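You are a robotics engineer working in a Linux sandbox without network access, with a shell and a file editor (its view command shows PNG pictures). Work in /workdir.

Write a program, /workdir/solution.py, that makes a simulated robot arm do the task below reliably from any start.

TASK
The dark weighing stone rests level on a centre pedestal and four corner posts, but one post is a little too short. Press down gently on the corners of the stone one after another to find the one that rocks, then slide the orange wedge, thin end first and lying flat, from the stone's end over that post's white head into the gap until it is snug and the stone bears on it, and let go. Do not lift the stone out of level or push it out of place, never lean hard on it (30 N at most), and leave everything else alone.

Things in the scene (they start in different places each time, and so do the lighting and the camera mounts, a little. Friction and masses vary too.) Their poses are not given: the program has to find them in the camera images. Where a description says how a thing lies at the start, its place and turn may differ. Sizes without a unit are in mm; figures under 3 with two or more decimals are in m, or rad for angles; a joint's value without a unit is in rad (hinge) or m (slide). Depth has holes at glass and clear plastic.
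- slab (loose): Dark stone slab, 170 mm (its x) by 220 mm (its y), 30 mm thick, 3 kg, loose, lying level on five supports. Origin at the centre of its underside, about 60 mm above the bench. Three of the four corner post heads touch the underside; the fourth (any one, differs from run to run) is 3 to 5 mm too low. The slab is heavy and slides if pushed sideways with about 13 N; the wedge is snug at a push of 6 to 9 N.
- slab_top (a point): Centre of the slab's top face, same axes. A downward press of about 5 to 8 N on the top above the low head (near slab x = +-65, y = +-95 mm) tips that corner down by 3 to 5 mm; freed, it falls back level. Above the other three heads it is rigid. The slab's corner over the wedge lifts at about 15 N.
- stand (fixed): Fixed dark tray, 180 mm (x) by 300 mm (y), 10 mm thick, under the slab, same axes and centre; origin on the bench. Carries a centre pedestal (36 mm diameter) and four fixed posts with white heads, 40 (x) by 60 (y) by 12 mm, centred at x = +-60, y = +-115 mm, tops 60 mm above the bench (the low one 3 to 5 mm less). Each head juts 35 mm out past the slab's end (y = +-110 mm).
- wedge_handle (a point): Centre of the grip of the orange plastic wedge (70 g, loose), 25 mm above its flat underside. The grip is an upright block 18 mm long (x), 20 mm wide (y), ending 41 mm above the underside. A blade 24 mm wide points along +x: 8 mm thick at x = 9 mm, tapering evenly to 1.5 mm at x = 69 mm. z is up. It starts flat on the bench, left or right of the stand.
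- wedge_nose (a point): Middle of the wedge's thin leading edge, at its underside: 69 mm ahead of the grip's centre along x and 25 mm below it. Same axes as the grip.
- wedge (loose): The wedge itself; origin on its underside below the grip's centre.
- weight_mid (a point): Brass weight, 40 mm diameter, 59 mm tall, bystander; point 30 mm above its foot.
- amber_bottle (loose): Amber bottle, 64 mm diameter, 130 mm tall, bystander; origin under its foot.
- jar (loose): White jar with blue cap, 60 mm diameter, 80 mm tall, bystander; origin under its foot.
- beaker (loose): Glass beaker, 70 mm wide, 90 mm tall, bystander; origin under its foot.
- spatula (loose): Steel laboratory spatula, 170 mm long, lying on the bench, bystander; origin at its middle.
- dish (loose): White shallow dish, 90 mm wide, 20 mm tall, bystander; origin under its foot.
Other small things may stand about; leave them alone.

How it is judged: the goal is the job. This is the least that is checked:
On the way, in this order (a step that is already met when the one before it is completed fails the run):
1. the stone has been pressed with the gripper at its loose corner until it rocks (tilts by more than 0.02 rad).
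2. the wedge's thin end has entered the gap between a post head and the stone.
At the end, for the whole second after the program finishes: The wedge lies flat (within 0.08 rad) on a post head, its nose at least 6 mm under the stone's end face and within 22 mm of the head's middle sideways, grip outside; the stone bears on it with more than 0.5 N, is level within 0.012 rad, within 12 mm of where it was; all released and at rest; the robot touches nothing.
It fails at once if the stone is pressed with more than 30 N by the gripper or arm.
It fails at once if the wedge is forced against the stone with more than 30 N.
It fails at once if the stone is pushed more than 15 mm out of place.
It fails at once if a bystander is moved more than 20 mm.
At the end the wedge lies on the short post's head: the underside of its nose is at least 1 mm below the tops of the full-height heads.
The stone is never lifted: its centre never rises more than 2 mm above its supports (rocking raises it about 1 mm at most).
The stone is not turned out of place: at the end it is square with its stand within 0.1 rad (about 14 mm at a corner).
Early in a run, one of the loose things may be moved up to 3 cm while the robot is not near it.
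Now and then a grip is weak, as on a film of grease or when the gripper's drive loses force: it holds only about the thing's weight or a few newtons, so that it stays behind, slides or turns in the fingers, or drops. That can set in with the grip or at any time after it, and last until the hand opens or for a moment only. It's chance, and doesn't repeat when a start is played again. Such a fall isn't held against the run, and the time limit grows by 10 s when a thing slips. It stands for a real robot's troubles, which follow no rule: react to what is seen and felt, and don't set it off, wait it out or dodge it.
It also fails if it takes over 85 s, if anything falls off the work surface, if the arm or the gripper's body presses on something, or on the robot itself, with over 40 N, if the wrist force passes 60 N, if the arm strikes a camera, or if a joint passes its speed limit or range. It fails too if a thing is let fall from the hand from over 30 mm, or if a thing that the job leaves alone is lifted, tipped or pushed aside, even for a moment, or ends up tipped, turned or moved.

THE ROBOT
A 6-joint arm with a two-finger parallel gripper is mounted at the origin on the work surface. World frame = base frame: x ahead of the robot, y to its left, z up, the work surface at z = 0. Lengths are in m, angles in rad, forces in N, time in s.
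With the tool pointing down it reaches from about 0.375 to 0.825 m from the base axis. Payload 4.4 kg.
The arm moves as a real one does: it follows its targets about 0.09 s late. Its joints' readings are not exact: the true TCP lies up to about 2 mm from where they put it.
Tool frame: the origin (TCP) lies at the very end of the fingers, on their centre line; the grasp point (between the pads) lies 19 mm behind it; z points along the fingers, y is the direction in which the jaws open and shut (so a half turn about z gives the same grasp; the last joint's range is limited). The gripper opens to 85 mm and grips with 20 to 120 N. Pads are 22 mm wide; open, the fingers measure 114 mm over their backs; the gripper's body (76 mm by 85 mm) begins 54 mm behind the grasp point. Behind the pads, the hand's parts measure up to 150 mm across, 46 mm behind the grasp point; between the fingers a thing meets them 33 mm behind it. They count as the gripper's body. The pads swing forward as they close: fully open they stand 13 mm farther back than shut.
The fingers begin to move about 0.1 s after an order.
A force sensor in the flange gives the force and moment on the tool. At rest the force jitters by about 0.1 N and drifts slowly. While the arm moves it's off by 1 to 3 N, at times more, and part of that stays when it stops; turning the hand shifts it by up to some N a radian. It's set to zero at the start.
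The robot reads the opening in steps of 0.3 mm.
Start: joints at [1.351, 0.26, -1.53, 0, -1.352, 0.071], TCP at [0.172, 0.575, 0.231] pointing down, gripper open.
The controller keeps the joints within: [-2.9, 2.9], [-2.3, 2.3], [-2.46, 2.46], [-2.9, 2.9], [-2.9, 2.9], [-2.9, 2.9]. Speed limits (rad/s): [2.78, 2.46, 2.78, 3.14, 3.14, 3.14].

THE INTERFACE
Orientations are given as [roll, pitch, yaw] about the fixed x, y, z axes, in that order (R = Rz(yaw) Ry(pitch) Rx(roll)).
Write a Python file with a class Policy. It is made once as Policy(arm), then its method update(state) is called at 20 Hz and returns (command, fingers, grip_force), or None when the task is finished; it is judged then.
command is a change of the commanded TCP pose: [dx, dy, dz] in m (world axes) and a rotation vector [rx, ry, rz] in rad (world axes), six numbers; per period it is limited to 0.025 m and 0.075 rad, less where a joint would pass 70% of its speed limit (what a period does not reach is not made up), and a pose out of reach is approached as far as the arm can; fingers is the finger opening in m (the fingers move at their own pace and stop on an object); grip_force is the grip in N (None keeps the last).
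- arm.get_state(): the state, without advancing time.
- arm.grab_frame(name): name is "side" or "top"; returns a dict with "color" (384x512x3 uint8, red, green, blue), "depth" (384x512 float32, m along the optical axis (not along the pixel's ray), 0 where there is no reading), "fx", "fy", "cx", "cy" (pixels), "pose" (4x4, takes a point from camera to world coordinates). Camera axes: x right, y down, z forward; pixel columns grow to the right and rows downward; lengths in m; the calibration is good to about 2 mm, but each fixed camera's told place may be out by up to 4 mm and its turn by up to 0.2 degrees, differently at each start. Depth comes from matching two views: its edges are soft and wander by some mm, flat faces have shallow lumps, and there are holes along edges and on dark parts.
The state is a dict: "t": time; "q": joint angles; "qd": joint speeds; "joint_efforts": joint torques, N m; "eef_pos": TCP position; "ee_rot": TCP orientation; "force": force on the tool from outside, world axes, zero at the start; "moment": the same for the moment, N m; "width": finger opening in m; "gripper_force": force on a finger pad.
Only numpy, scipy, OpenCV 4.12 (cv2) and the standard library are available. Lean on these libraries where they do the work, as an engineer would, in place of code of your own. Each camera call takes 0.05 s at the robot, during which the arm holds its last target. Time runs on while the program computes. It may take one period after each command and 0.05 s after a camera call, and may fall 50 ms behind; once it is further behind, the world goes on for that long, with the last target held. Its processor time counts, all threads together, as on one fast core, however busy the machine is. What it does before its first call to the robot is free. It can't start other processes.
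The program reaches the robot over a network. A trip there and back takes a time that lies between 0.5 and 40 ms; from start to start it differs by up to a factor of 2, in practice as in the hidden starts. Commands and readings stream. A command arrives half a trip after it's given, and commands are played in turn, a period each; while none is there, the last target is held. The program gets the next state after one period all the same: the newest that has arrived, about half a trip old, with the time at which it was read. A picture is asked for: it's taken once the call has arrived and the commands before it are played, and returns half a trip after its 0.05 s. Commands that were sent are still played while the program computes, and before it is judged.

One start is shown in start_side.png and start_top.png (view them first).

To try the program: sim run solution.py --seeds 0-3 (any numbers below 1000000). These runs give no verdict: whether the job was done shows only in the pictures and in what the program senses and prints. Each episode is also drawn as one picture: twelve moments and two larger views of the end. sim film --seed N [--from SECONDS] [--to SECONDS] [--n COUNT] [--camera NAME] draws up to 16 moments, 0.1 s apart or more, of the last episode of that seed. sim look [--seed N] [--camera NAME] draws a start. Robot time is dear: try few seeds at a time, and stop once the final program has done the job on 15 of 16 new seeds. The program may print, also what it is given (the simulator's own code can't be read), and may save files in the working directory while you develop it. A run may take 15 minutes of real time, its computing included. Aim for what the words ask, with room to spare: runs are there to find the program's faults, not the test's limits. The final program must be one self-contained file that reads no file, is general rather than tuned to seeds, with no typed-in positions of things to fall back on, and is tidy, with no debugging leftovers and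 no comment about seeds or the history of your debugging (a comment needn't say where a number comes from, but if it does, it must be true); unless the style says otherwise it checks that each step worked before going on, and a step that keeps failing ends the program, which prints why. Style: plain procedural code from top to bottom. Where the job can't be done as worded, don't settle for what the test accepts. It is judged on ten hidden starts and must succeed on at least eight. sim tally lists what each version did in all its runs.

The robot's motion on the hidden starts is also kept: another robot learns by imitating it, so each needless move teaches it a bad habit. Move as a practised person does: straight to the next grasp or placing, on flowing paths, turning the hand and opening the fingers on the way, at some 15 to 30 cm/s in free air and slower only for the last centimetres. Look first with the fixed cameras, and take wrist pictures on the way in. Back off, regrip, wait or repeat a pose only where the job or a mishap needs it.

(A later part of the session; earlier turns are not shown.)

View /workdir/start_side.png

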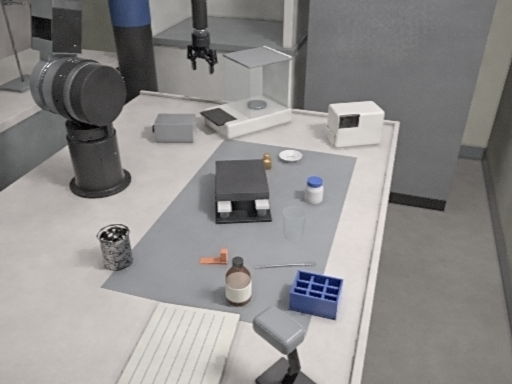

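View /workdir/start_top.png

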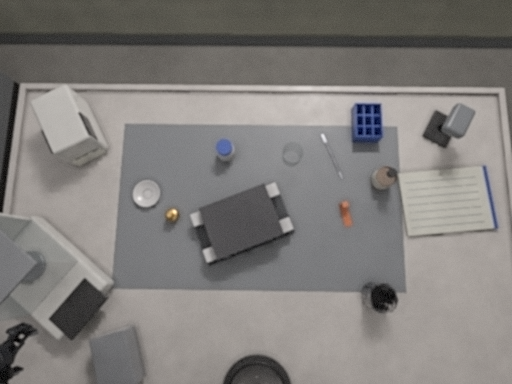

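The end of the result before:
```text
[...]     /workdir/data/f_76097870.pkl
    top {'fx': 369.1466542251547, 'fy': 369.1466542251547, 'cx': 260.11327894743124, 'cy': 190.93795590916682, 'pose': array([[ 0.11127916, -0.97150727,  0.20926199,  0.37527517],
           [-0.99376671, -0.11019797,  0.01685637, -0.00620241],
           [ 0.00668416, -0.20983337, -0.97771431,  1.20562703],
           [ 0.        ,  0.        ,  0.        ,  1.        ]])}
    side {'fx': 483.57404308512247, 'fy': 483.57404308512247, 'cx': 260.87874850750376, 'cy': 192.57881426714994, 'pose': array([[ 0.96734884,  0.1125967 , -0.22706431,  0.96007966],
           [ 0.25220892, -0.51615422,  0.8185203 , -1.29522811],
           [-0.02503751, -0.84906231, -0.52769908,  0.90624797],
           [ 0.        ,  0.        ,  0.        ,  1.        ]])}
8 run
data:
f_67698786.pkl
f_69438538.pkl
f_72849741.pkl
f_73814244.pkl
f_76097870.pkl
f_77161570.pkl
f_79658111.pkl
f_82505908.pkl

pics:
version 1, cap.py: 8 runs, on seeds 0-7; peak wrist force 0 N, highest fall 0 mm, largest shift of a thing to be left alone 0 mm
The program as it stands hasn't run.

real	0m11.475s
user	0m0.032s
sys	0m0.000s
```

```bash
cd /workdir; i=0; for k in 79658111 82505908 67698786 73814244 77161570 69438538 72849741 76097870; do mv data/f_$k.pkl data/s$i.pkl; i=$((i+1)); done
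cat > v.py <<'E'
import pickle,cv2,numpy as np
for n in('top','side'):
    ims=[pickle.load(open(f'data/s{i}.pkl','rb'))[n][0]['color'][:,:,::-1] for i in range(8)]
    ims.append(ims[0]*0)
    cv2.imwrite(f'm_{n}.png',np.vstack([np.hstack(ims[i*3:i*3+3]) for i in range(3)]))
E
python3 v.py
```

View /workdir/m_top.png

View /workdir/m_side.png

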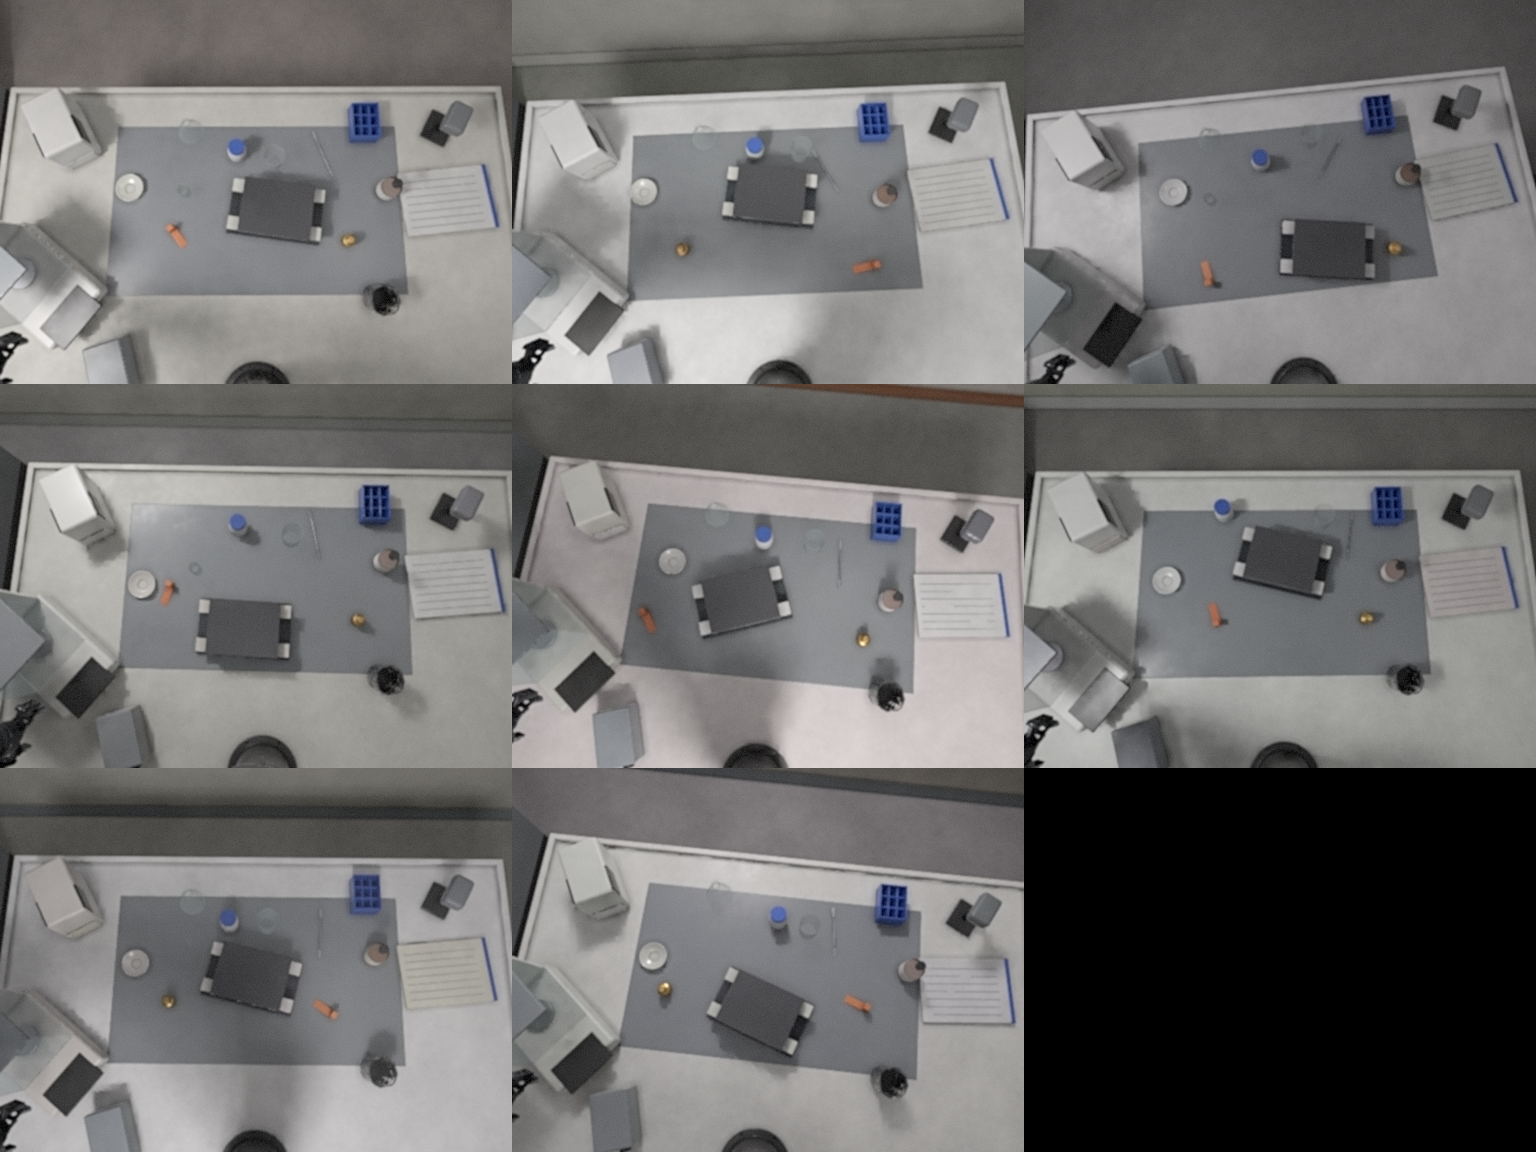

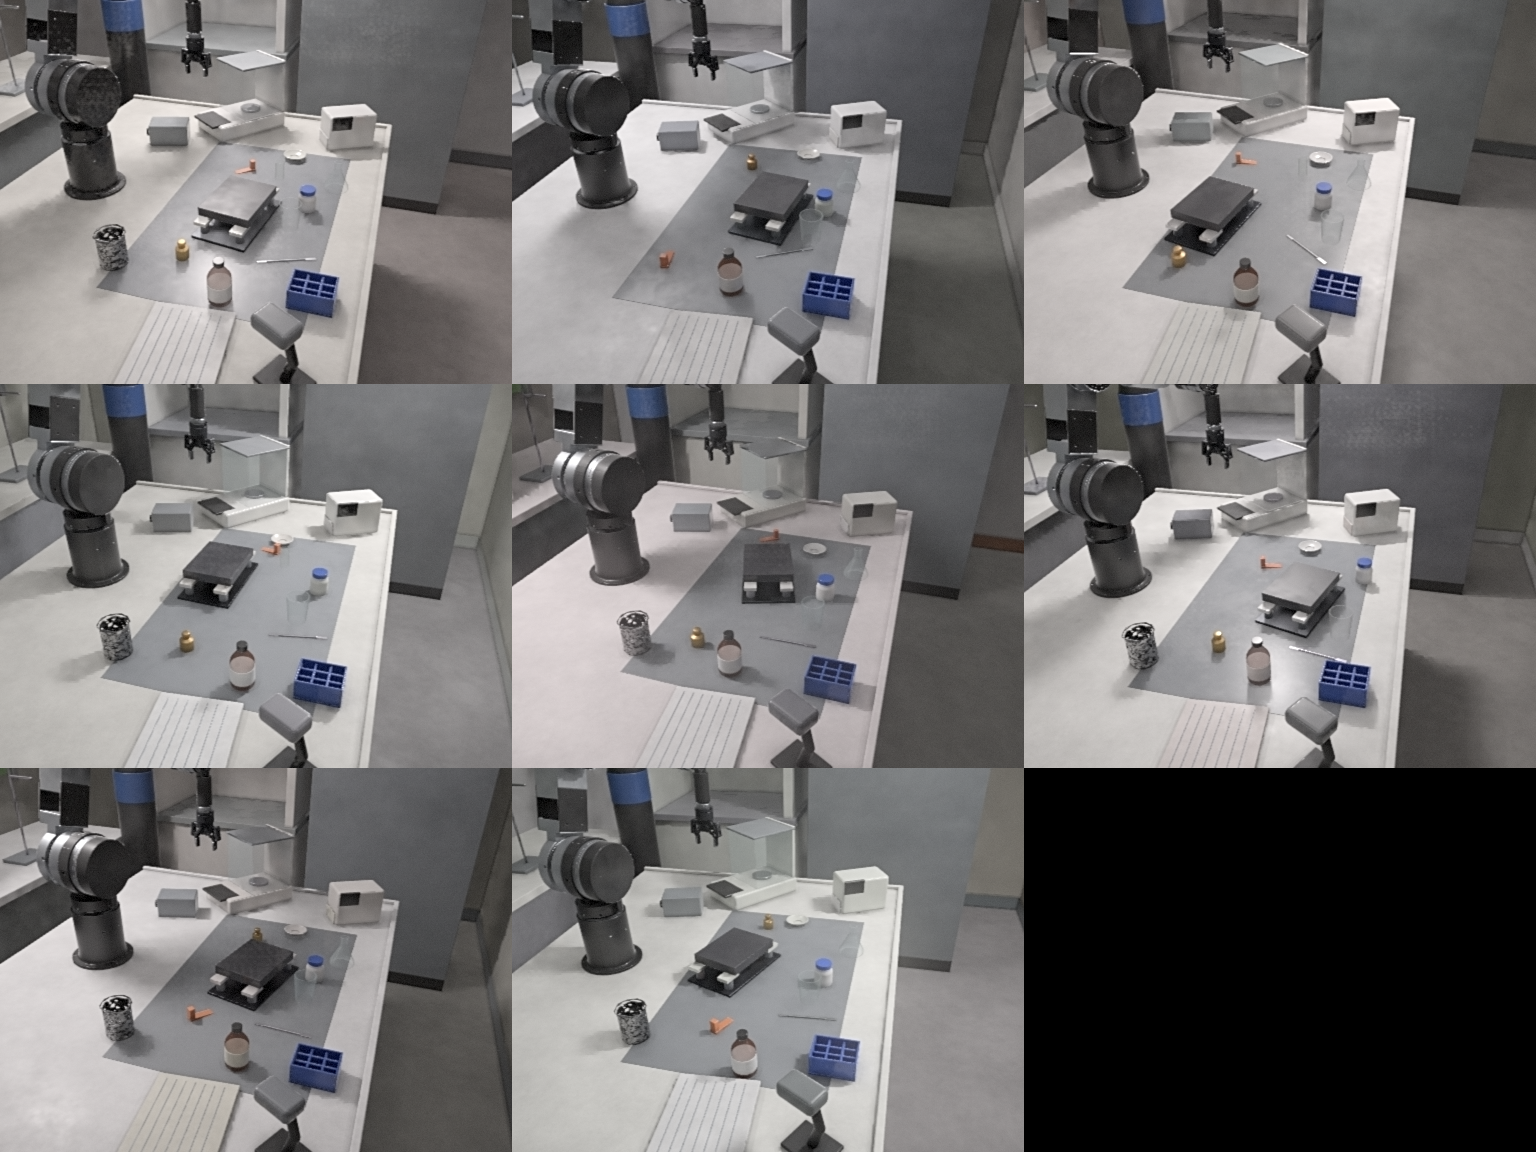

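```bash
cd /workdir; cat > u.py <<'E'
import pickle,cv2,numpy as np
def load(i): return pickle.load(open(f'data/s{i}.pkl','rb'))
def cloud(f):
    v,u=np.mgrid[:384,:512]; d=f['depth']
    p=np.dstack([(u-f['cx'])/f['fx']*d,(v-f['cy'])/f['fy']*d,d])
    P=p@f['pose'][:3,:3].T+f['pose'][:3,3]; P[d==0]=np.nan
    return P
def hm(z,lo,hi):
    im=cv2.applyColorMap((np.clip((np.nan_to_num(z)-lo)/(hi-lo),0,1)*255).astype('u1'),cv2.COLORMAP_TURBO); im[np.isnan(z)]=0; return im
E
cat > v.py <<'E'
from u import *
F=load(0); rows=[]
f=F['top'][0]; P=cloud(f)
sl=np.s_[110:270,110:410]
a=cv2.resize(f['color'][sl][:,:,::-1],None,fx=5,fy=5,interpolation=0); b=cv2.resize(hm(P[...,2],-.01,.11)[sl],None,fx=5,fy=5,interpolation=0)
cv2.imwrite('a.png',np.vstack([a,b]))
r=[]
for n in('top','side'):
    f=F[n][0]; P=cloud(f); r.append(np.hstack([f['color'][:,:,::-1],hm(P[...,2],-.02,.35)]))
cv2.imwrite('b.png',cv2.resize(np.vstack(r),None,fx=1.5,fy=1.5))
E
python3 v.py
```

View /workdir/a.png

View /workdir/b.png

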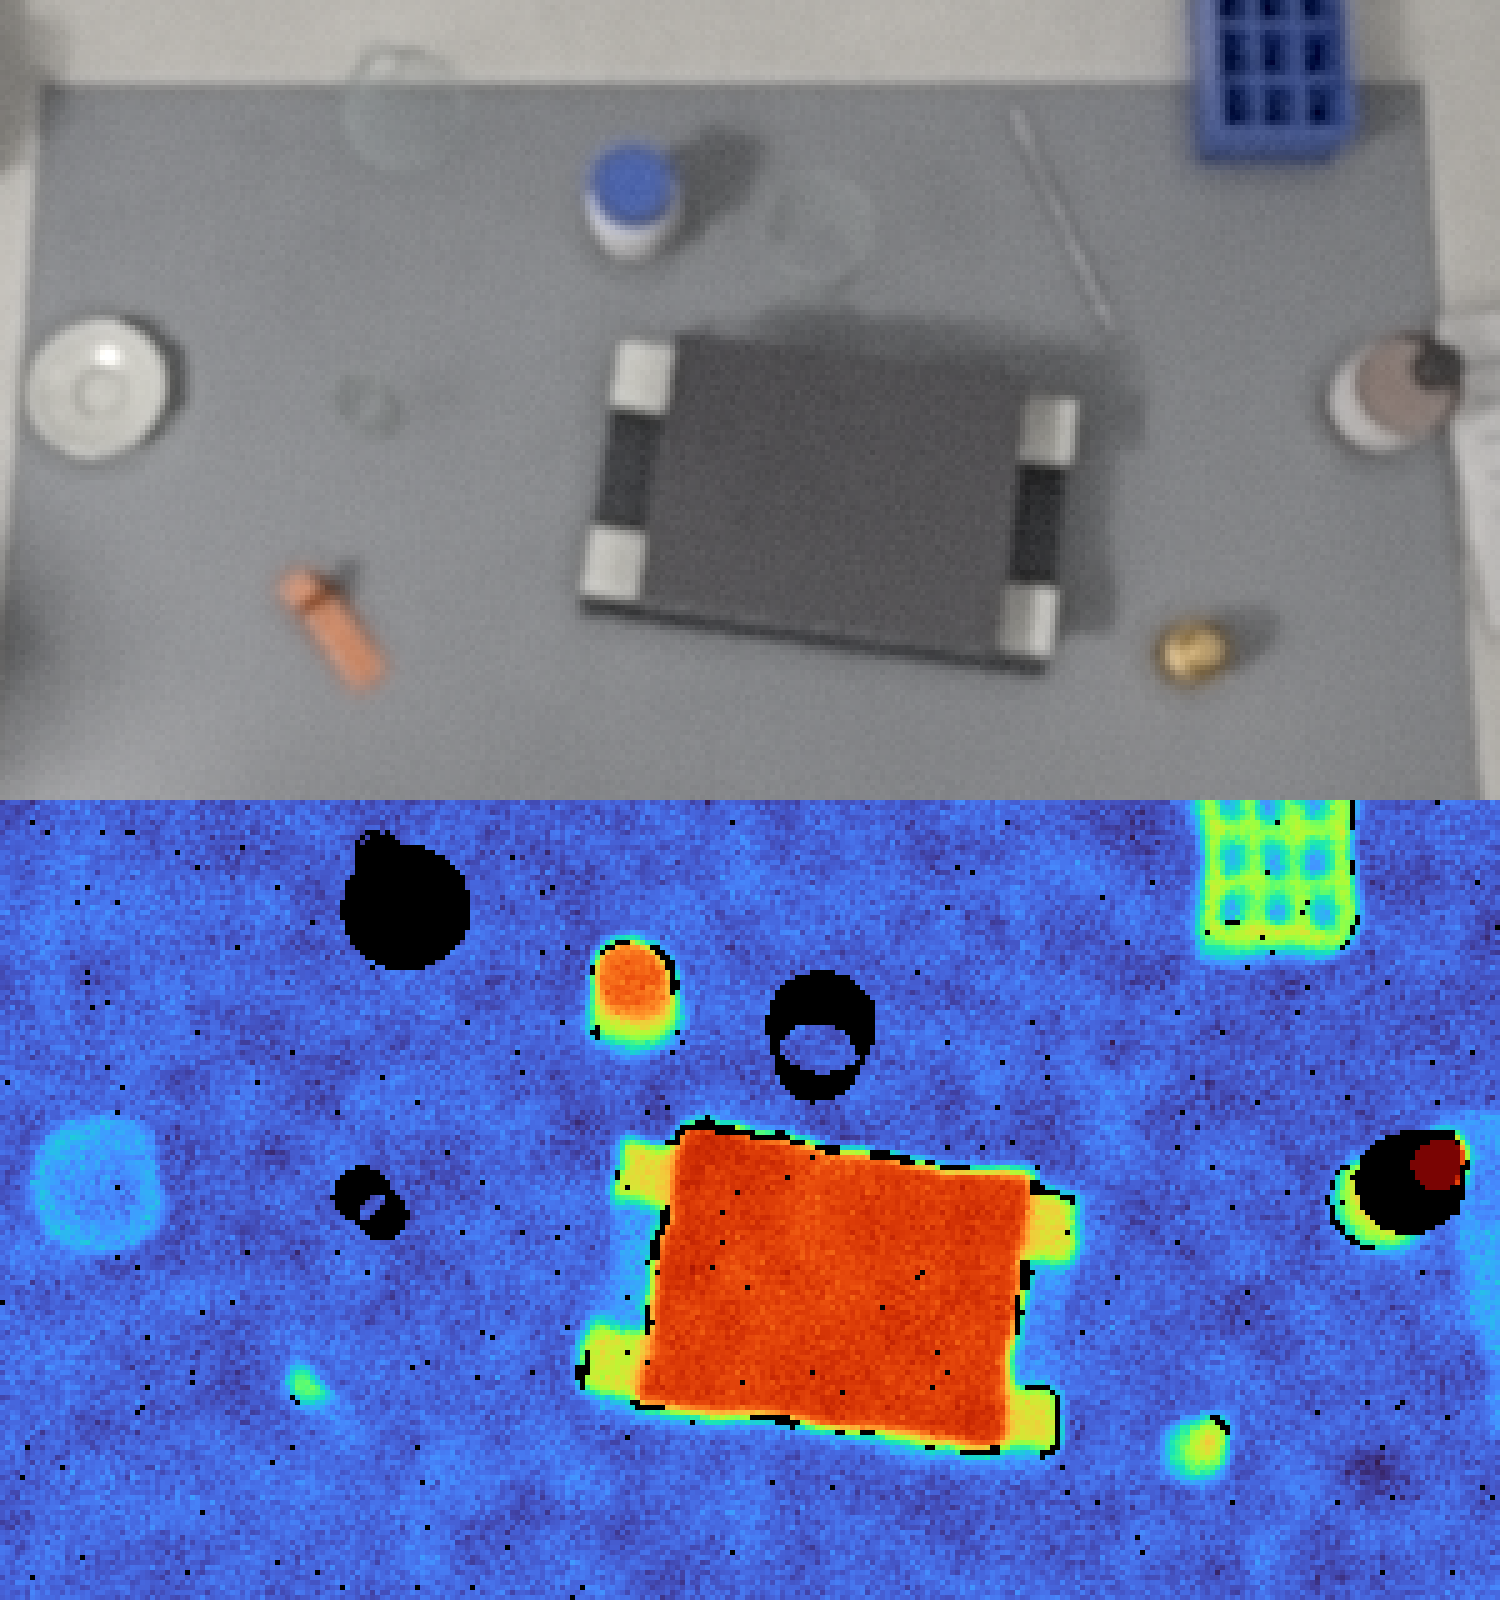

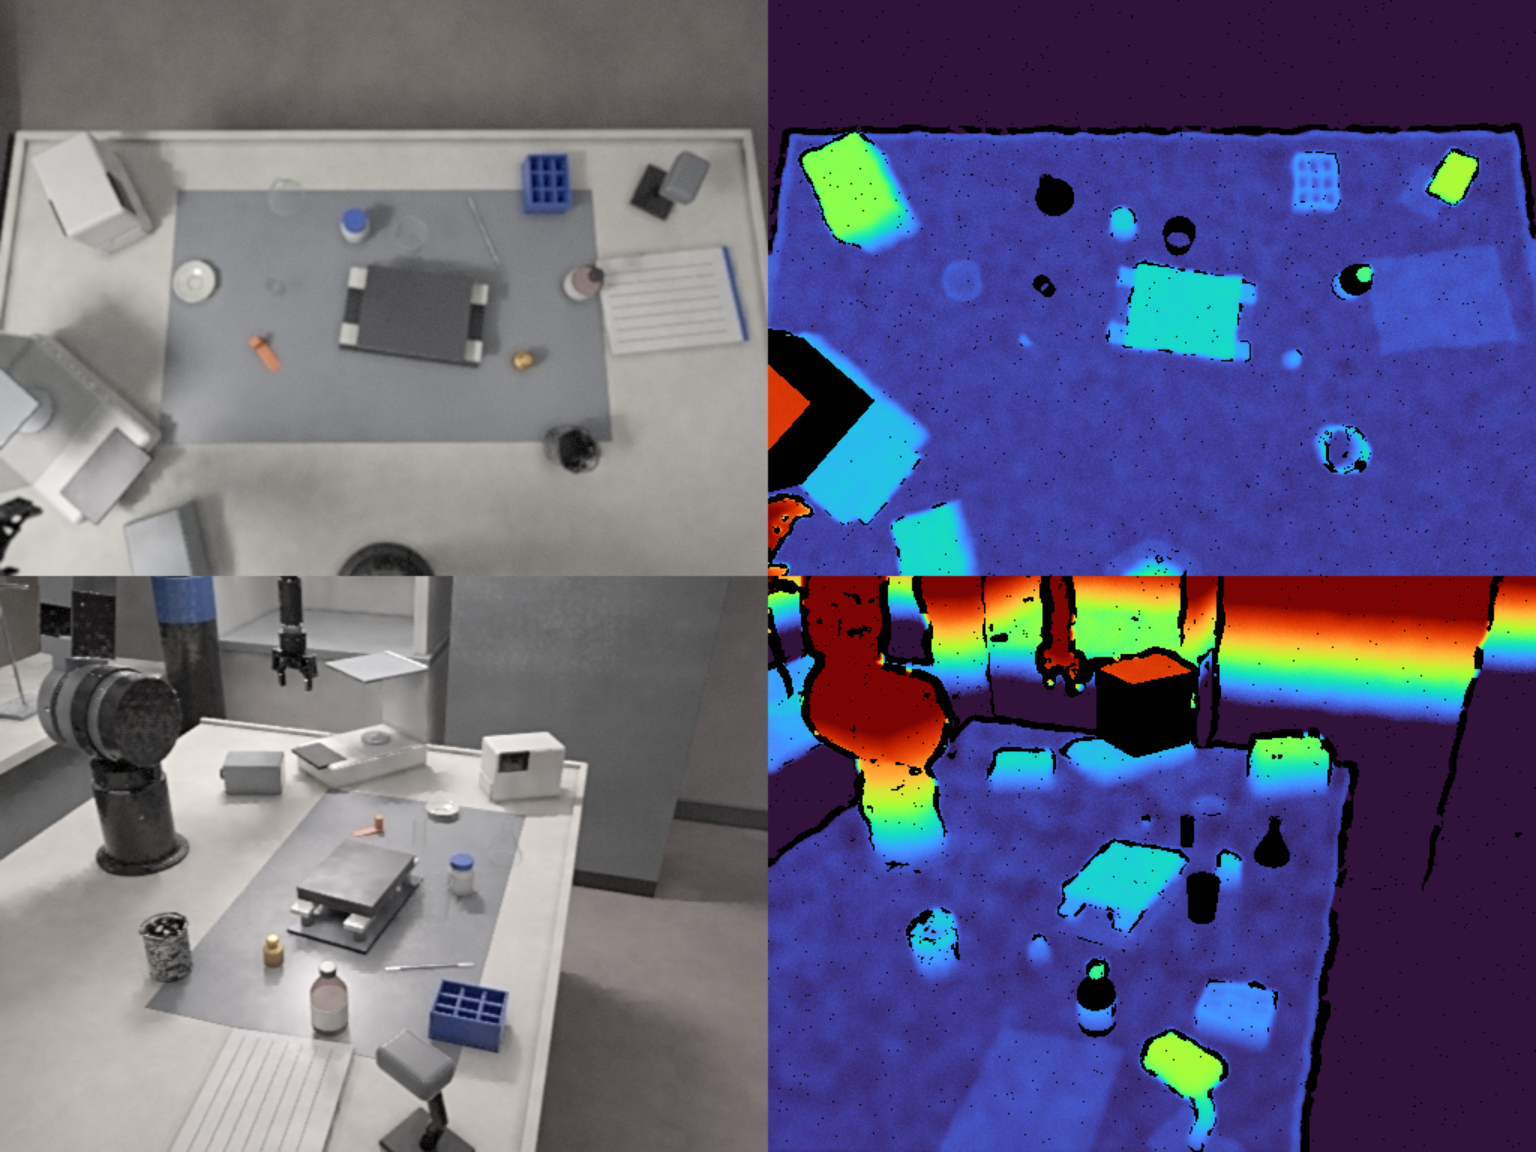

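```bash
cd /workdir; cat > v.py <<'E'
from u import *
ims=[]
for i in range(8):
    F=load(i)
    out=[]
    for n in('top','side'):
        f=F[n][0]; P=cloud(f); z=P[...,2]
        reg=(P[...,0]>.25)&(P[...,0]<.85)&(abs(P[...,1])<.45)
        m=reg&(abs(z)<.012); A=np.c_[P[m][:,:2]-[.55,0],np.ones(m.sum())]; co=np.linalg.lstsq(A,z[m],rcond=None)[0]
        zz=z-(P[...,0]-.55)*co[0]-P[...,1]*co[1]-co[2]
        m=(reg&(abs(zz-.09)<.008)).astype('u1'); m=cv2.morphologyEx(m,cv2.MORPH_CLOSE,np.ones((3,3)));m=cv2.morphologyEx(m,cv2.MORPH_OPEN,np.ones((3,3)))
        k,l,s,_=cv2.connectedComponentsWithStats(m); j=1+s[1:,4].argmax(); mm=(l==j)&np.isfinite(z)
        r=cv2.minAreaRect((P[mm][:,:2]*1000).astype('f4'))
        print(i,n,np.round(co*1000,1),np.round(np.median(zz[mm])*1000,1),np.round(r[0],1),np.round(r[1],1),round(r[2],1), 'rep',np.nanstd((F[n][0]['depth']-F[n][1]['depth'])[mm&(F[n][1]['depth']>0)]).round(4))
        if n=='side':
            h=(z>.28)&(z<.33)&(P[...,0]>.25)&(P[...,0]<.7)&(P[...,1]>.4)&(P[...,1]<.9)
            print('   shield',np.round(cv2.boxPoints(cv2.minAreaRect((P[h][:,:2]*1000).astype('f4')))).tolist())
        c=f['color'].astype('f4'); o=(c[...,0]-c[...,1])/(c.sum(2)+30)
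        hs=cv2.cvtColor(f['color'],cv2.COLOR_RGB2HSV)
        o2=cv2.blur(o*reg,(3,3)); v,u=np.unravel_index(o2.argmax(),o2.shape); print('   ',f['color'][v,u],hs[v,u],P[v,u].round(3))
        sl=np.s_[v-24:v+24,u-24:u+24]
        out+= [cv2.resize(f['color'][sl][...,::-1],None,fx=4,fy=4,interpolation=0),cv2.resize(hm(o[sl],0,.2),None,fx=4,fy=4,interpolation=0)]
    ims.append(np.vstack(out))
cv2.imwrite('a.png',np.hstack(ims))
E
python3 v.py
```

View /workdir/a.png

```text
0 top [0.4 1.1 3.9] 88.4 [570.2 -62.4] [216.5 168.2] 82.5 rep 0.0034
    [147  87  57] [ 10 156 147] [0.506 0.267 0.02 ]
0 side [-0.5  0.3  0.3] 88.6 [563.9 -55.9] [229.9 173.3] 81.7 rep 0.0069
   shield [[205.0, 702.0], [390.0, 546.0], [542.0, 728.0], [357.0, 883.0]]
    [115  77  63] [  8 115 115] [0.509 0.267 0.017]
1 top [ 1.5  3.3 -5.9] 88.8 [616.4   7.8] [218.  170.4] 82.8 rep 0.0036
    [136  83  58] [ 10 146 136] [ 0.377 -0.307  0.017]
1 side [ 0.2 -0.8  0.9] 87.9 [619.7  -4.6] [225.9 170.1] 81.3 rep 0.0064
   shield [[204.0, 664.0], [397.0, 529.0], [544.0, 738.0], [351.0, 873.0]]
    [102  64  50] [  8 130 102] [ 0.391 -0.329  0.029]
2 top [2.9 0.4 3.9] 89.5 [ 431.6 -126. ] [221.1 164.7] 81.3 rep 0.0033
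    [140  93  71] [ 10 126 140] [0.374 0.253 0.029]
2 side [ 7.3  0.6 -0.3] 89.5 [ 427.7 -128.4] [222.5 169.2] 81.2 rep 0.0063
   shield [[189.0, 697.0], [389.0, 535.0], [546.0, 729.0], [347.0, 891.0]]
    [118  78  62] [  9 121 118] [0.373 0.252 0.013]
3 top [ 0.6 -1.9 -3.8] 89.0 [438.8  65.2] [220.8 166.3] 87.9 rep 0.0038
    [134  84  61] [  9 139 134] [0.565 0.314 0.021]
3 side [-1.3 -0.4 -4.6] 86.1 [436.1  63.4] [221.3 172.9] 88.2 rep 0.0063
   shield [[223.0, 681.0], [376.0, 540.0], [538.0, 715.0], [385.0, 856.0]]
    [115  71  53] [  9 137 115] [0.575 0.303 0.011]
4 top [-0.2 -0.1 -3.5] 88.7 [540.3  99.3] [167.6 216.8] 19.7 rep 0.0038
    [112  63  44] [  8 155 112] [0.467 0.412 0.012]
4 side [-2.3  2.1  3.1] 89.4 [536.   95.4] [156.9 233.7] 17.2 rep 0.0077
   shield [[208.0, 688.0], [375.0, 537.0], [530.0, 709.0], [364.0, 860.0]]
    [95 64 56] [  6 105  95] [0.468 0.416 0.014]
5 top [ 3.1  0.1 -1.1] 88.3 [667.1  -7.1] [220.6 169.8] 77.4 rep 0.0037
    [162 100  77] [  8 134 162] [0.481 0.212 0.023]
5 side [ 0.7 -0.4  5. ] 88.8 [664.5  -8.3] [222.  176.3] 76.1 rep 0.0078
   shield [[194.0, 708.0], [365.0, 532.0], [539.0, 702.0], [368.0, 878.0]]
    [102  66  56] [  7 115 102] [0.47  0.205 0.017]
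6 top [ 2.  -3.  -0.1] 88.7 [574.4  16.1] [217.8 163.6] 76.4 rep 0.0034
    [127  81  59] [ 10 137 127] [ 0.466 -0.24   0.013]
6 side [ 5.2  1.6 -2.1] 87.7 [576.5  19.3] [225.  169.9] 76.1 rep 0.0067
   shield [[213.0, 680.0], [397.0, 550.0], [530.0, 737.0], [345.0, 868.0]]
    [81 45 30] [  9 161  81] [ 0.468 -0.242  0.01 ]
7 top [ 2.6 -0.3 -0.1] 88.8 [458.6  31.8] [220.9 167.8] 71.1 rep 0.0034
    [150  95  69] [ 10 138 150] [ 0.509 -0.29   0.017]
7 side [ 1.9 -0.2 -0.4] 88.0 [452.4  34. ] [226.3 186.7] 69.1 rep 0.0075
   shield [[201.0, 692.0], [375.0, 541.0], [525.0, 714.0], [350.0, 865.0]]
    [128  82  59] [ 10 137 128] [ 0.503 -0.306  0.028]
```

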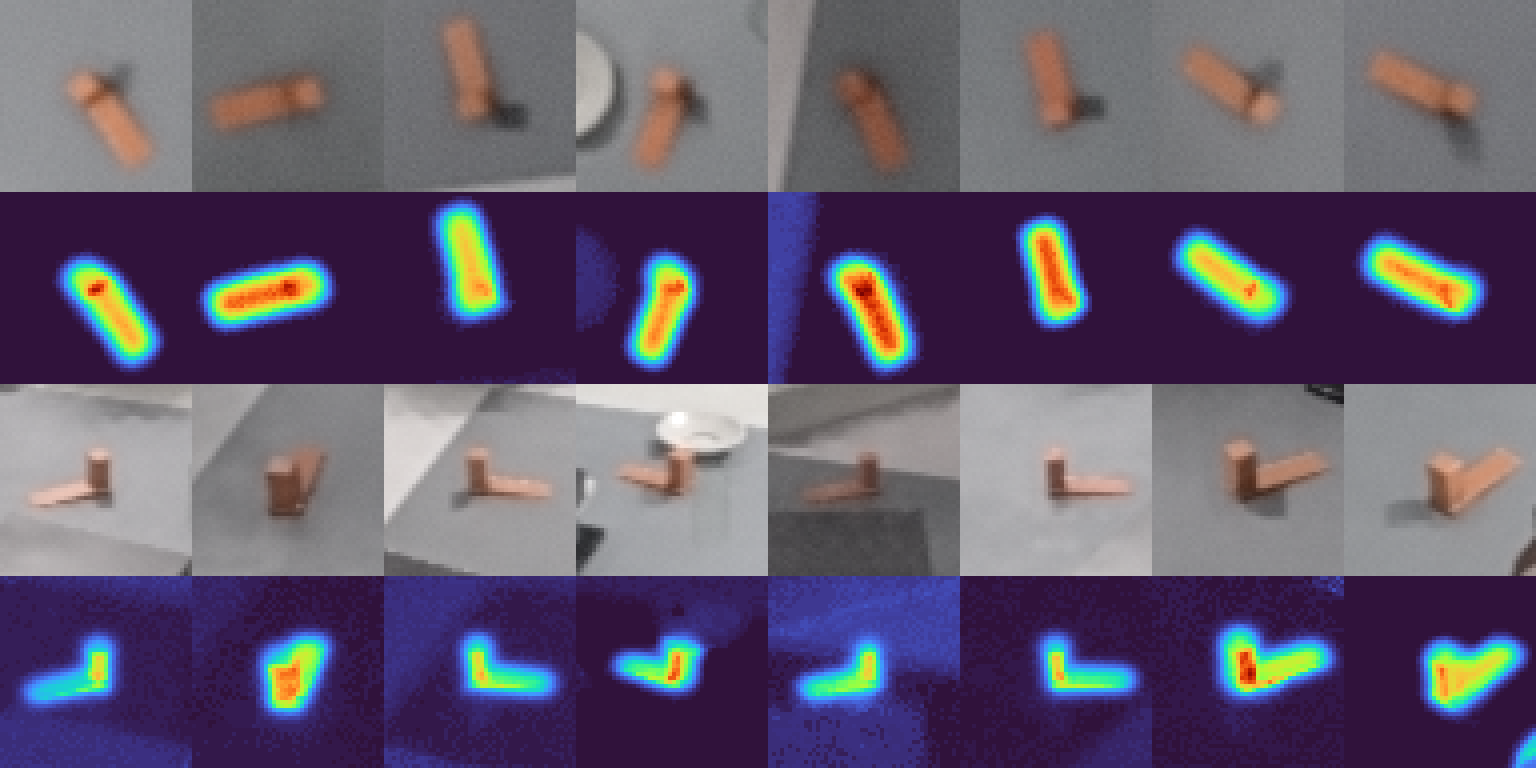

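```bash
cd /workdir; cat > p_head.py <<'E'
"""Find the rocking corner of the weighing stone and shim it with the wedge."""
from types import SimpleNamespace

import cv2
import numpy as np
from scipy.optimize import least_squares
from scipy.spatial.transform import Rotation

DT = 0.05
UP = np.array([0.0, 0.0, 1.0])

# Stone and stand, in the stone's axes.
STONE_HALF = np.array([0.085, 0.110])
STONE_TOP = 0.090
STONE_THICKNESS = 0.030
PRESS_POINT = np.array([0.065, 0.093])
HEAD_X = 0.060

# Wedge, from the point of its underside below the grip.
NOSE = 0.069
NOSE_THICKNESS = 0.0015
TAPER = 0.0065 / 0.060
GRIP_LENGTH = 0.018
GRIP_CORNERS = np.array([[x, y, z] for x in (-0.009, 0.009) for y in (-0.010, 0.010) for z in (0, 0.041)])
BLADE_CORNERS = np.array([[x, y, z] for x, top in ((0.009, 0.008), (NOSE, NOSE_THICKNESS))
                          for y in (-0.012, 0.012) for z in (0, top)])


class Failure(Exception):
    """A step that cannot be completed."""


def wrap(angle):
    return (angle + np.pi) % (2 * np.pi) - np.pi


def turn(yaw):
    c, s = np.cos(yaw), np.sin(yaw)
    return np.array([[c, -s, 0], [s, c, 0], [0, 0, 1]])

E
cat > p_see.py <<'E'

# ---------------------------------------------------------------- seeing

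def project(view, points):
    """Pixel coordinates and depth of world points."""
    p = (points - view["pose"][:3, 3]) @ view["pose"][:3, :3]
    return p[..., :2] / p[..., 2:] * [view["fx"], view["fy"]] + [view["cx"], view["cy"]], p[..., 2]


def rays(view, u, v):
    """World directions through pixels, scaled to unit depth."""
    d = np.stack([(u - view["cx"]) / view["fx"], (v - view["cy"]) / view["fy"], np.ones(np.shape(u))], -1)
    return d @ view["pose"][:3, :3].T


def on_plane(view, u, v, z):
    """Where the rays through pixels meet the level plane at height z."""
    d, eye = rays(view, u, v), view["pose"][:3, 3]
    return eye + d * ((z - eye[2]) / d[..., 2:])


def point_cloud(view):
    """World point of every pixel (NaN in holes), with the bench set to z = 0."""
    v, u = np.indices(view["depth"].shape)
    depth = np.where(view["depth"] > 0, view["depth"], np.nan)
    cloud = view["pose"][:3, 3] + rays(view, u, v) * depth[..., None]
    cloud[..., 2] -= np.median(cloud[..., 2][np.abs(cloud[..., 2]) < 0.015])
    return cloud


def find_stone(top):
    """Centre (on the bench) and yaw of the stone: the rectangle of its size at its height."""
    height = point_cloud(top)[..., 2]
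    mask = (np.abs(height - STONE_TOP) < 0.014).astype(np.uint8)
    mask = cv2.morphologyEx(mask, cv2.MORPH_CLOSE, np.ones((3, 3)))
    mask = cv2.morphologyEx(mask, cv2.MORPH_OPEN, np.ones((3, 3)))
    for outline in cv2.findContours(mask, cv2.RETR_EXTERNAL, cv2.CHAIN_APPROX_NONE)[0]:
        edge = on_plane(top, outline[:, 0, 0], outline[:, 0, 1], STONE_TOP)[:, :2]
        if not 0.8 < cv2.contourArea(edge.astype(np.float32)) / np.prod(2 * STONE_HALF) < 1.6:
            continue
        centre, size, degrees = cv2.minAreaRect(edge.astype(np.float32))
        yaw = np.radians(degrees + (90 if size[0] > size[1] else 0))

        def misfit(p):
            local = (edge - p[:2]) @ turn(p[2])[:2, :2]
            return (np.abs(local) - STONE_HALF - p[3]).max(axis=1)

        fit = least_squares(misfit, [*centre, yaw, 0.0], loss="cauchy", f_scale=0.002, x_scale=[1, 1, 10, 1])
        if np.median(np.abs(fit.fun)) < 0.003 and abs(fit.x[3]) < 0.007:
            return SimpleNamespace(centre=np.array([*fit.x[:2], 0.0]), yaw=wrap(2 * fit.x[2]) / 2)
    return None


def redness(view):
    """How far red exceeds green, whatever the brightness; high only on the wedge and the like."""
    c = view["color"].astype(np.float32)
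    return (c[..., 0] - c[..., 1] - np.maximum(c[..., 1] - c[..., 2] - 0.8 * (c[..., 0] - c[..., 1]), 0)) / (c.sum(2) + 30)


def wedge_patch(view, point):
    """The redness round a world point, and which of its pixels have nothing standing in front."""
    (u, v), distance = project(view, point)
    half = int(0.075 * view["fx"] / distance)
    u0, v0 = (int(np.clip(c - half, 0, n - 2 * half)) for c, n in zip((u, v), view["depth"].shape[::-1]))
    window = np.s_[v0:v0 + 2 * half, u0:u0 + 2 * half]
    depth = view["depth"][window]
    covered = ((depth > 0) & (depth < distance - 0.13)).astype(np.uint8)
    clear = cv2.dilate(covered, np.ones((7, 7))) == 0
    return SimpleNamespace(view=view, corner=(u0, v0), red=view["red"][window], clear=clear)


def silhouette(patch, origin, axes):
    """The wedge's outline in a patch, as blurred as the camera's colours."""
    fine, n = 4, len(patch.red)
    image = np.zeros((fine * n, fine * n), np.uint8)
    for corners in (GRIP_CORNERS, BLADE_CORNERS):
        pixels = (project(patch.view, origin + corners @ axes.T)[0] - patch.corner + 0.5) * fine - 0.5
        cv2.fillConvexPoly(image, cv2.convexHull((pixels * 16).astype(np.int32)), 255, cv2.LINE_8, 4)
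    image = cv2.resize(image, (n, n), interpolation=cv2.INTER_AREA)
    return cv2.GaussianBlur(image.astype(np.float32) / 255, (0, 0), 1.3)


def patch_misfit(patch, origin, axes):
    """Residuals between a patch and the wedge's silhouette; their squares sum to 0 for a match, 1 for none."""
    seen, model = (a[patch.clear] - a[patch.clear].mean() for a in (patch.red, silhouette(patch, origin, axes)))
    return (seen / np.linalg.norm(seen) - model / (np.linalg.norm(model) + 1e-6)) / np.sqrt(2)


def fit_wedge(patches, middle, yaws, rest=np.eye(3)):
    """Pose of a wedge whose middle is near a point of its support, and how badly it fits."""
    corners = np.vstack([GRIP_CORNERS, BLADE_CORNERS]) @ rest.T
    offset = (corners.min(0) + corners.max(0)) / 2
    offset[2] = corners[:, 2].min()

    def pose(p):
        return middle + [p[0] / 100, p[1] / 100, 0] - turn(p[2] / 3) @ offset, turn(p[2] / 3) @ rest

    def misfit(p):
        return np.concatenate([patch_misfit(patch, *pose(p)) for patch in patches])

    def slopes(p):
        return np.column_stack([(misfit(p + step) - misfit(p - step)) / 0.2 for step in 0.1 * np.eye(3)])

    fits = [least_squares(misfit, [0, 0, 3 * yaw], slopes, method="lm", ftol=0.01, max_nfev=8) for yaw in yaws]
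    best = min(fits, key=lambda fit: fit.cost)
    origin, axes = pose(best.x)
    return SimpleNamespace(origin=origin, axes=axes, yaw=wrap(best.x[2] / 3), error=2 * best.cost / len(patches))
E
cat > v.py <<'E'
from u import load
exec(open('p_head.py').read()+open('p_see.py').read())
import time
for i in range(8):
    F=load(i)
  
    for k in (0,1):
        top,side=F['top'][k],F['side'][k]
        t=time.time(); s=find_stone(top); t1=time.time()
        for v in(top,side): v['red']=redness(v)
        r=cv2.blur(top['red'],(5,5)); r[:60]=0; v,u=np.unravel_index(r.argmax(),r.shape)
        n,l,st,ce=cv2.connectedComponentsWithStats((top['red']>r.max()/2).astype('u1')); vv,uu=np.nonzero(l==l[v,u])
        P=on_plane(top,uu,vv,.012); m=P.mean(0); m[2]=0; d=np.linalg.svd(P[:,:2]-m[:2],full_matrices=False)[2][0]; y=np.arctan2(d[1],d[0])
        t2=time.time()
        ps=[wedge_patch(v,m) for v in (top,side)]
        w=fit_wedge(ps,m,[y,y+np.pi]);t3=time.time()
        o=[fit_wedge([p],m,[w.yaw]) for p in ps]+[fit_wedge(ps,m,[w.yaw+np.pi])]
        print(i,s.centre.round(4)[:2],round(s.yaw,3),'|',*[f'{a.origin[:2].round(4)} {a.yaw:.3f} e{a.error:.3f}' for a in [w]+o], f'{t1-t:.3f} {t2-t1:.3f} {t3-t2:.3f}')
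E
OMP_NUM_THREADS=1 python3 v.py
```

```text
0 [ 0.5684 -0.0619] -0.147 | [0.51   0.2727] -2.532 e0.046 [0.5134 0.2741] -2.522 e0.019 [0.5079 0.2757] -2.554 e0.043 [0.4693 0.2386] 0.753 e0.266 0.037 0.018 0.023
0 [ 0.5678 -0.062 ] -0.145 | [0.5101 0.2728] -2.520 e0.046 [0.5145 0.2743] -2.528 e0.019 [0.5083 0.275 ] -2.583 e0.044 [0.4695 0.2388] 0.758 e0.266 0.015 0.011 0.014
1 [0.6141 0.0085] -0.148 | [ 0.3827 -0.3225] 1.799 e0.046 [ 0.3803 -0.3174] 1.784 e0.021 [ 0.3861 -0.3278] 1.799 e0.024 [ 0.3702 -0.2659] -1.392 e0.152 0.025 0.015 0.036
1 [0.6142 0.0083] -0.158 | [ 0.3826 -0.3212] 1.794 e0.047 [ 0.3803 -0.3171] 1.786 e0.021 [ 0.3861 -0.3279] 1.801 e0.025 [ 0.3702 -0.2663] -1.389 e0.151 0.025 0.014 0.035
2 [ 0.4319 -0.1284] -0.155 | [0.3679 0.2574] 0.253 e0.024 [0.3686 0.2583] 0.248 e0.019 [0.369  0.2541] 0.293 e0.023 [0.4243 0.2674] -3.038 e0.199 0.027 0.015 0.027
2 [ 0.4314 -0.1268] -0.161 | [0.3678 0.2575] 0.249 e0.024 [0.3685 0.2583] 0.242 e0.019 [0.3689 0.2541] 0.294 e0.023 [0.4244 0.2676] -3.035 e0.199 0.027 0.014 0.031
3 [0.4374 0.0648] -0.052 | [0.577  0.3141] 2.811 e0.048 [0.5742 0.3156] 2.799 e0.014 [0.5795 0.3052] 2.743 e0.033 [0.5221 0.3261] -0.097 e0.247 0.027 0.015 0.038
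3 [0.4368 0.065 ] -0.052 | [0.5771 0.3136] 2.797 e0.048 [0.5743 0.3156] 2.799 e0.014 [0.5796 0.3047] 2.744 e0.032 [0.522  0.3274] -0.134 e0.249 0.027 0.015 0.034
4 [0.5379 0.099 ] 0.339 | [0.4712 0.4163] -2.618 e0.026 [0.4736 0.417 ] -2.620 e0.017 [0.4698 0.4181] -2.638 e0.024 [0.4315 0.3859] 0.769 e0.244 0.032 0.015 0.040
4 [0.5385 0.0979] 0.324 | [0.4712 0.4161] -2.619 e0.026 [0.4735 0.4172] -2.615 e0.017 [0.47   0.4186] -2.652 e0.024 [0.4297 0.3855] 0.740 e0.250 0.024 0.014 0.027
5 [ 0.665  -0.0044] -0.231 | [0.4686 0.21  ] 0.329 e0.025 [0.4698 0.2096] 0.336 e0.015 [0.4674 0.2121] 0.347 e0.027 [0.5235 0.2246] -2.958 e0.201 0.026 0.012 0.014
5 [ 0.6646 -0.0039] -0.245 | [0.4687 0.21  ] 0.335 e0.024 [0.4698 0.2096] 0.336 e0.014 [0.4674 0.2123] 0.346 e0.027 [0.5235 0.225 ] -2.946 e0.201 0.015 0.010 0.020
6 [0.5743 0.0152] -0.243 | [ 0.4615 -0.2453] 0.934 e0.031 [ 0.4593 -0.2467] 0.922 e0.018 [ 0.4643 -0.2455] 0.957 e0.028 [ 0.494  -0.2007] -2.226 e0.194 0.022 0.009 0.014
6 [0.5738 0.0154] -0.252 | [ 0.4617 -0.2452] 0.935 e0.031 [ 0.4588 -0.247 ] 0.918 e0.018 [ 0.4644 -0.2457] 0.960 e0.029 [ 0.4952 -0.201 ] -2.248 e0.192 0.016 0.010 0.016
7 [0.4588 0.0324] -0.346 | [ 0.5053 -0.3002] 1.194 e0.033 [ 0.5054 -0.3003] 1.167 e0.016 [ 0.5054 -0.3002] 1.245 e0.043 [ 0.5254 -0.2478] -1.945 e0.199 0.016 0.009 0.012
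7 [0.4597 0.0327] -0.347 | [ 0.5056 -0.3001] 1.200 e0.033 [ 0.5055 -0.3007] 1.178 e0.016 [ 0.5052 -0.3005] 1.238 e0.043 [ 0.5257 -0.2485] -1.957 e0.201 0.015 0.009 0.015
```

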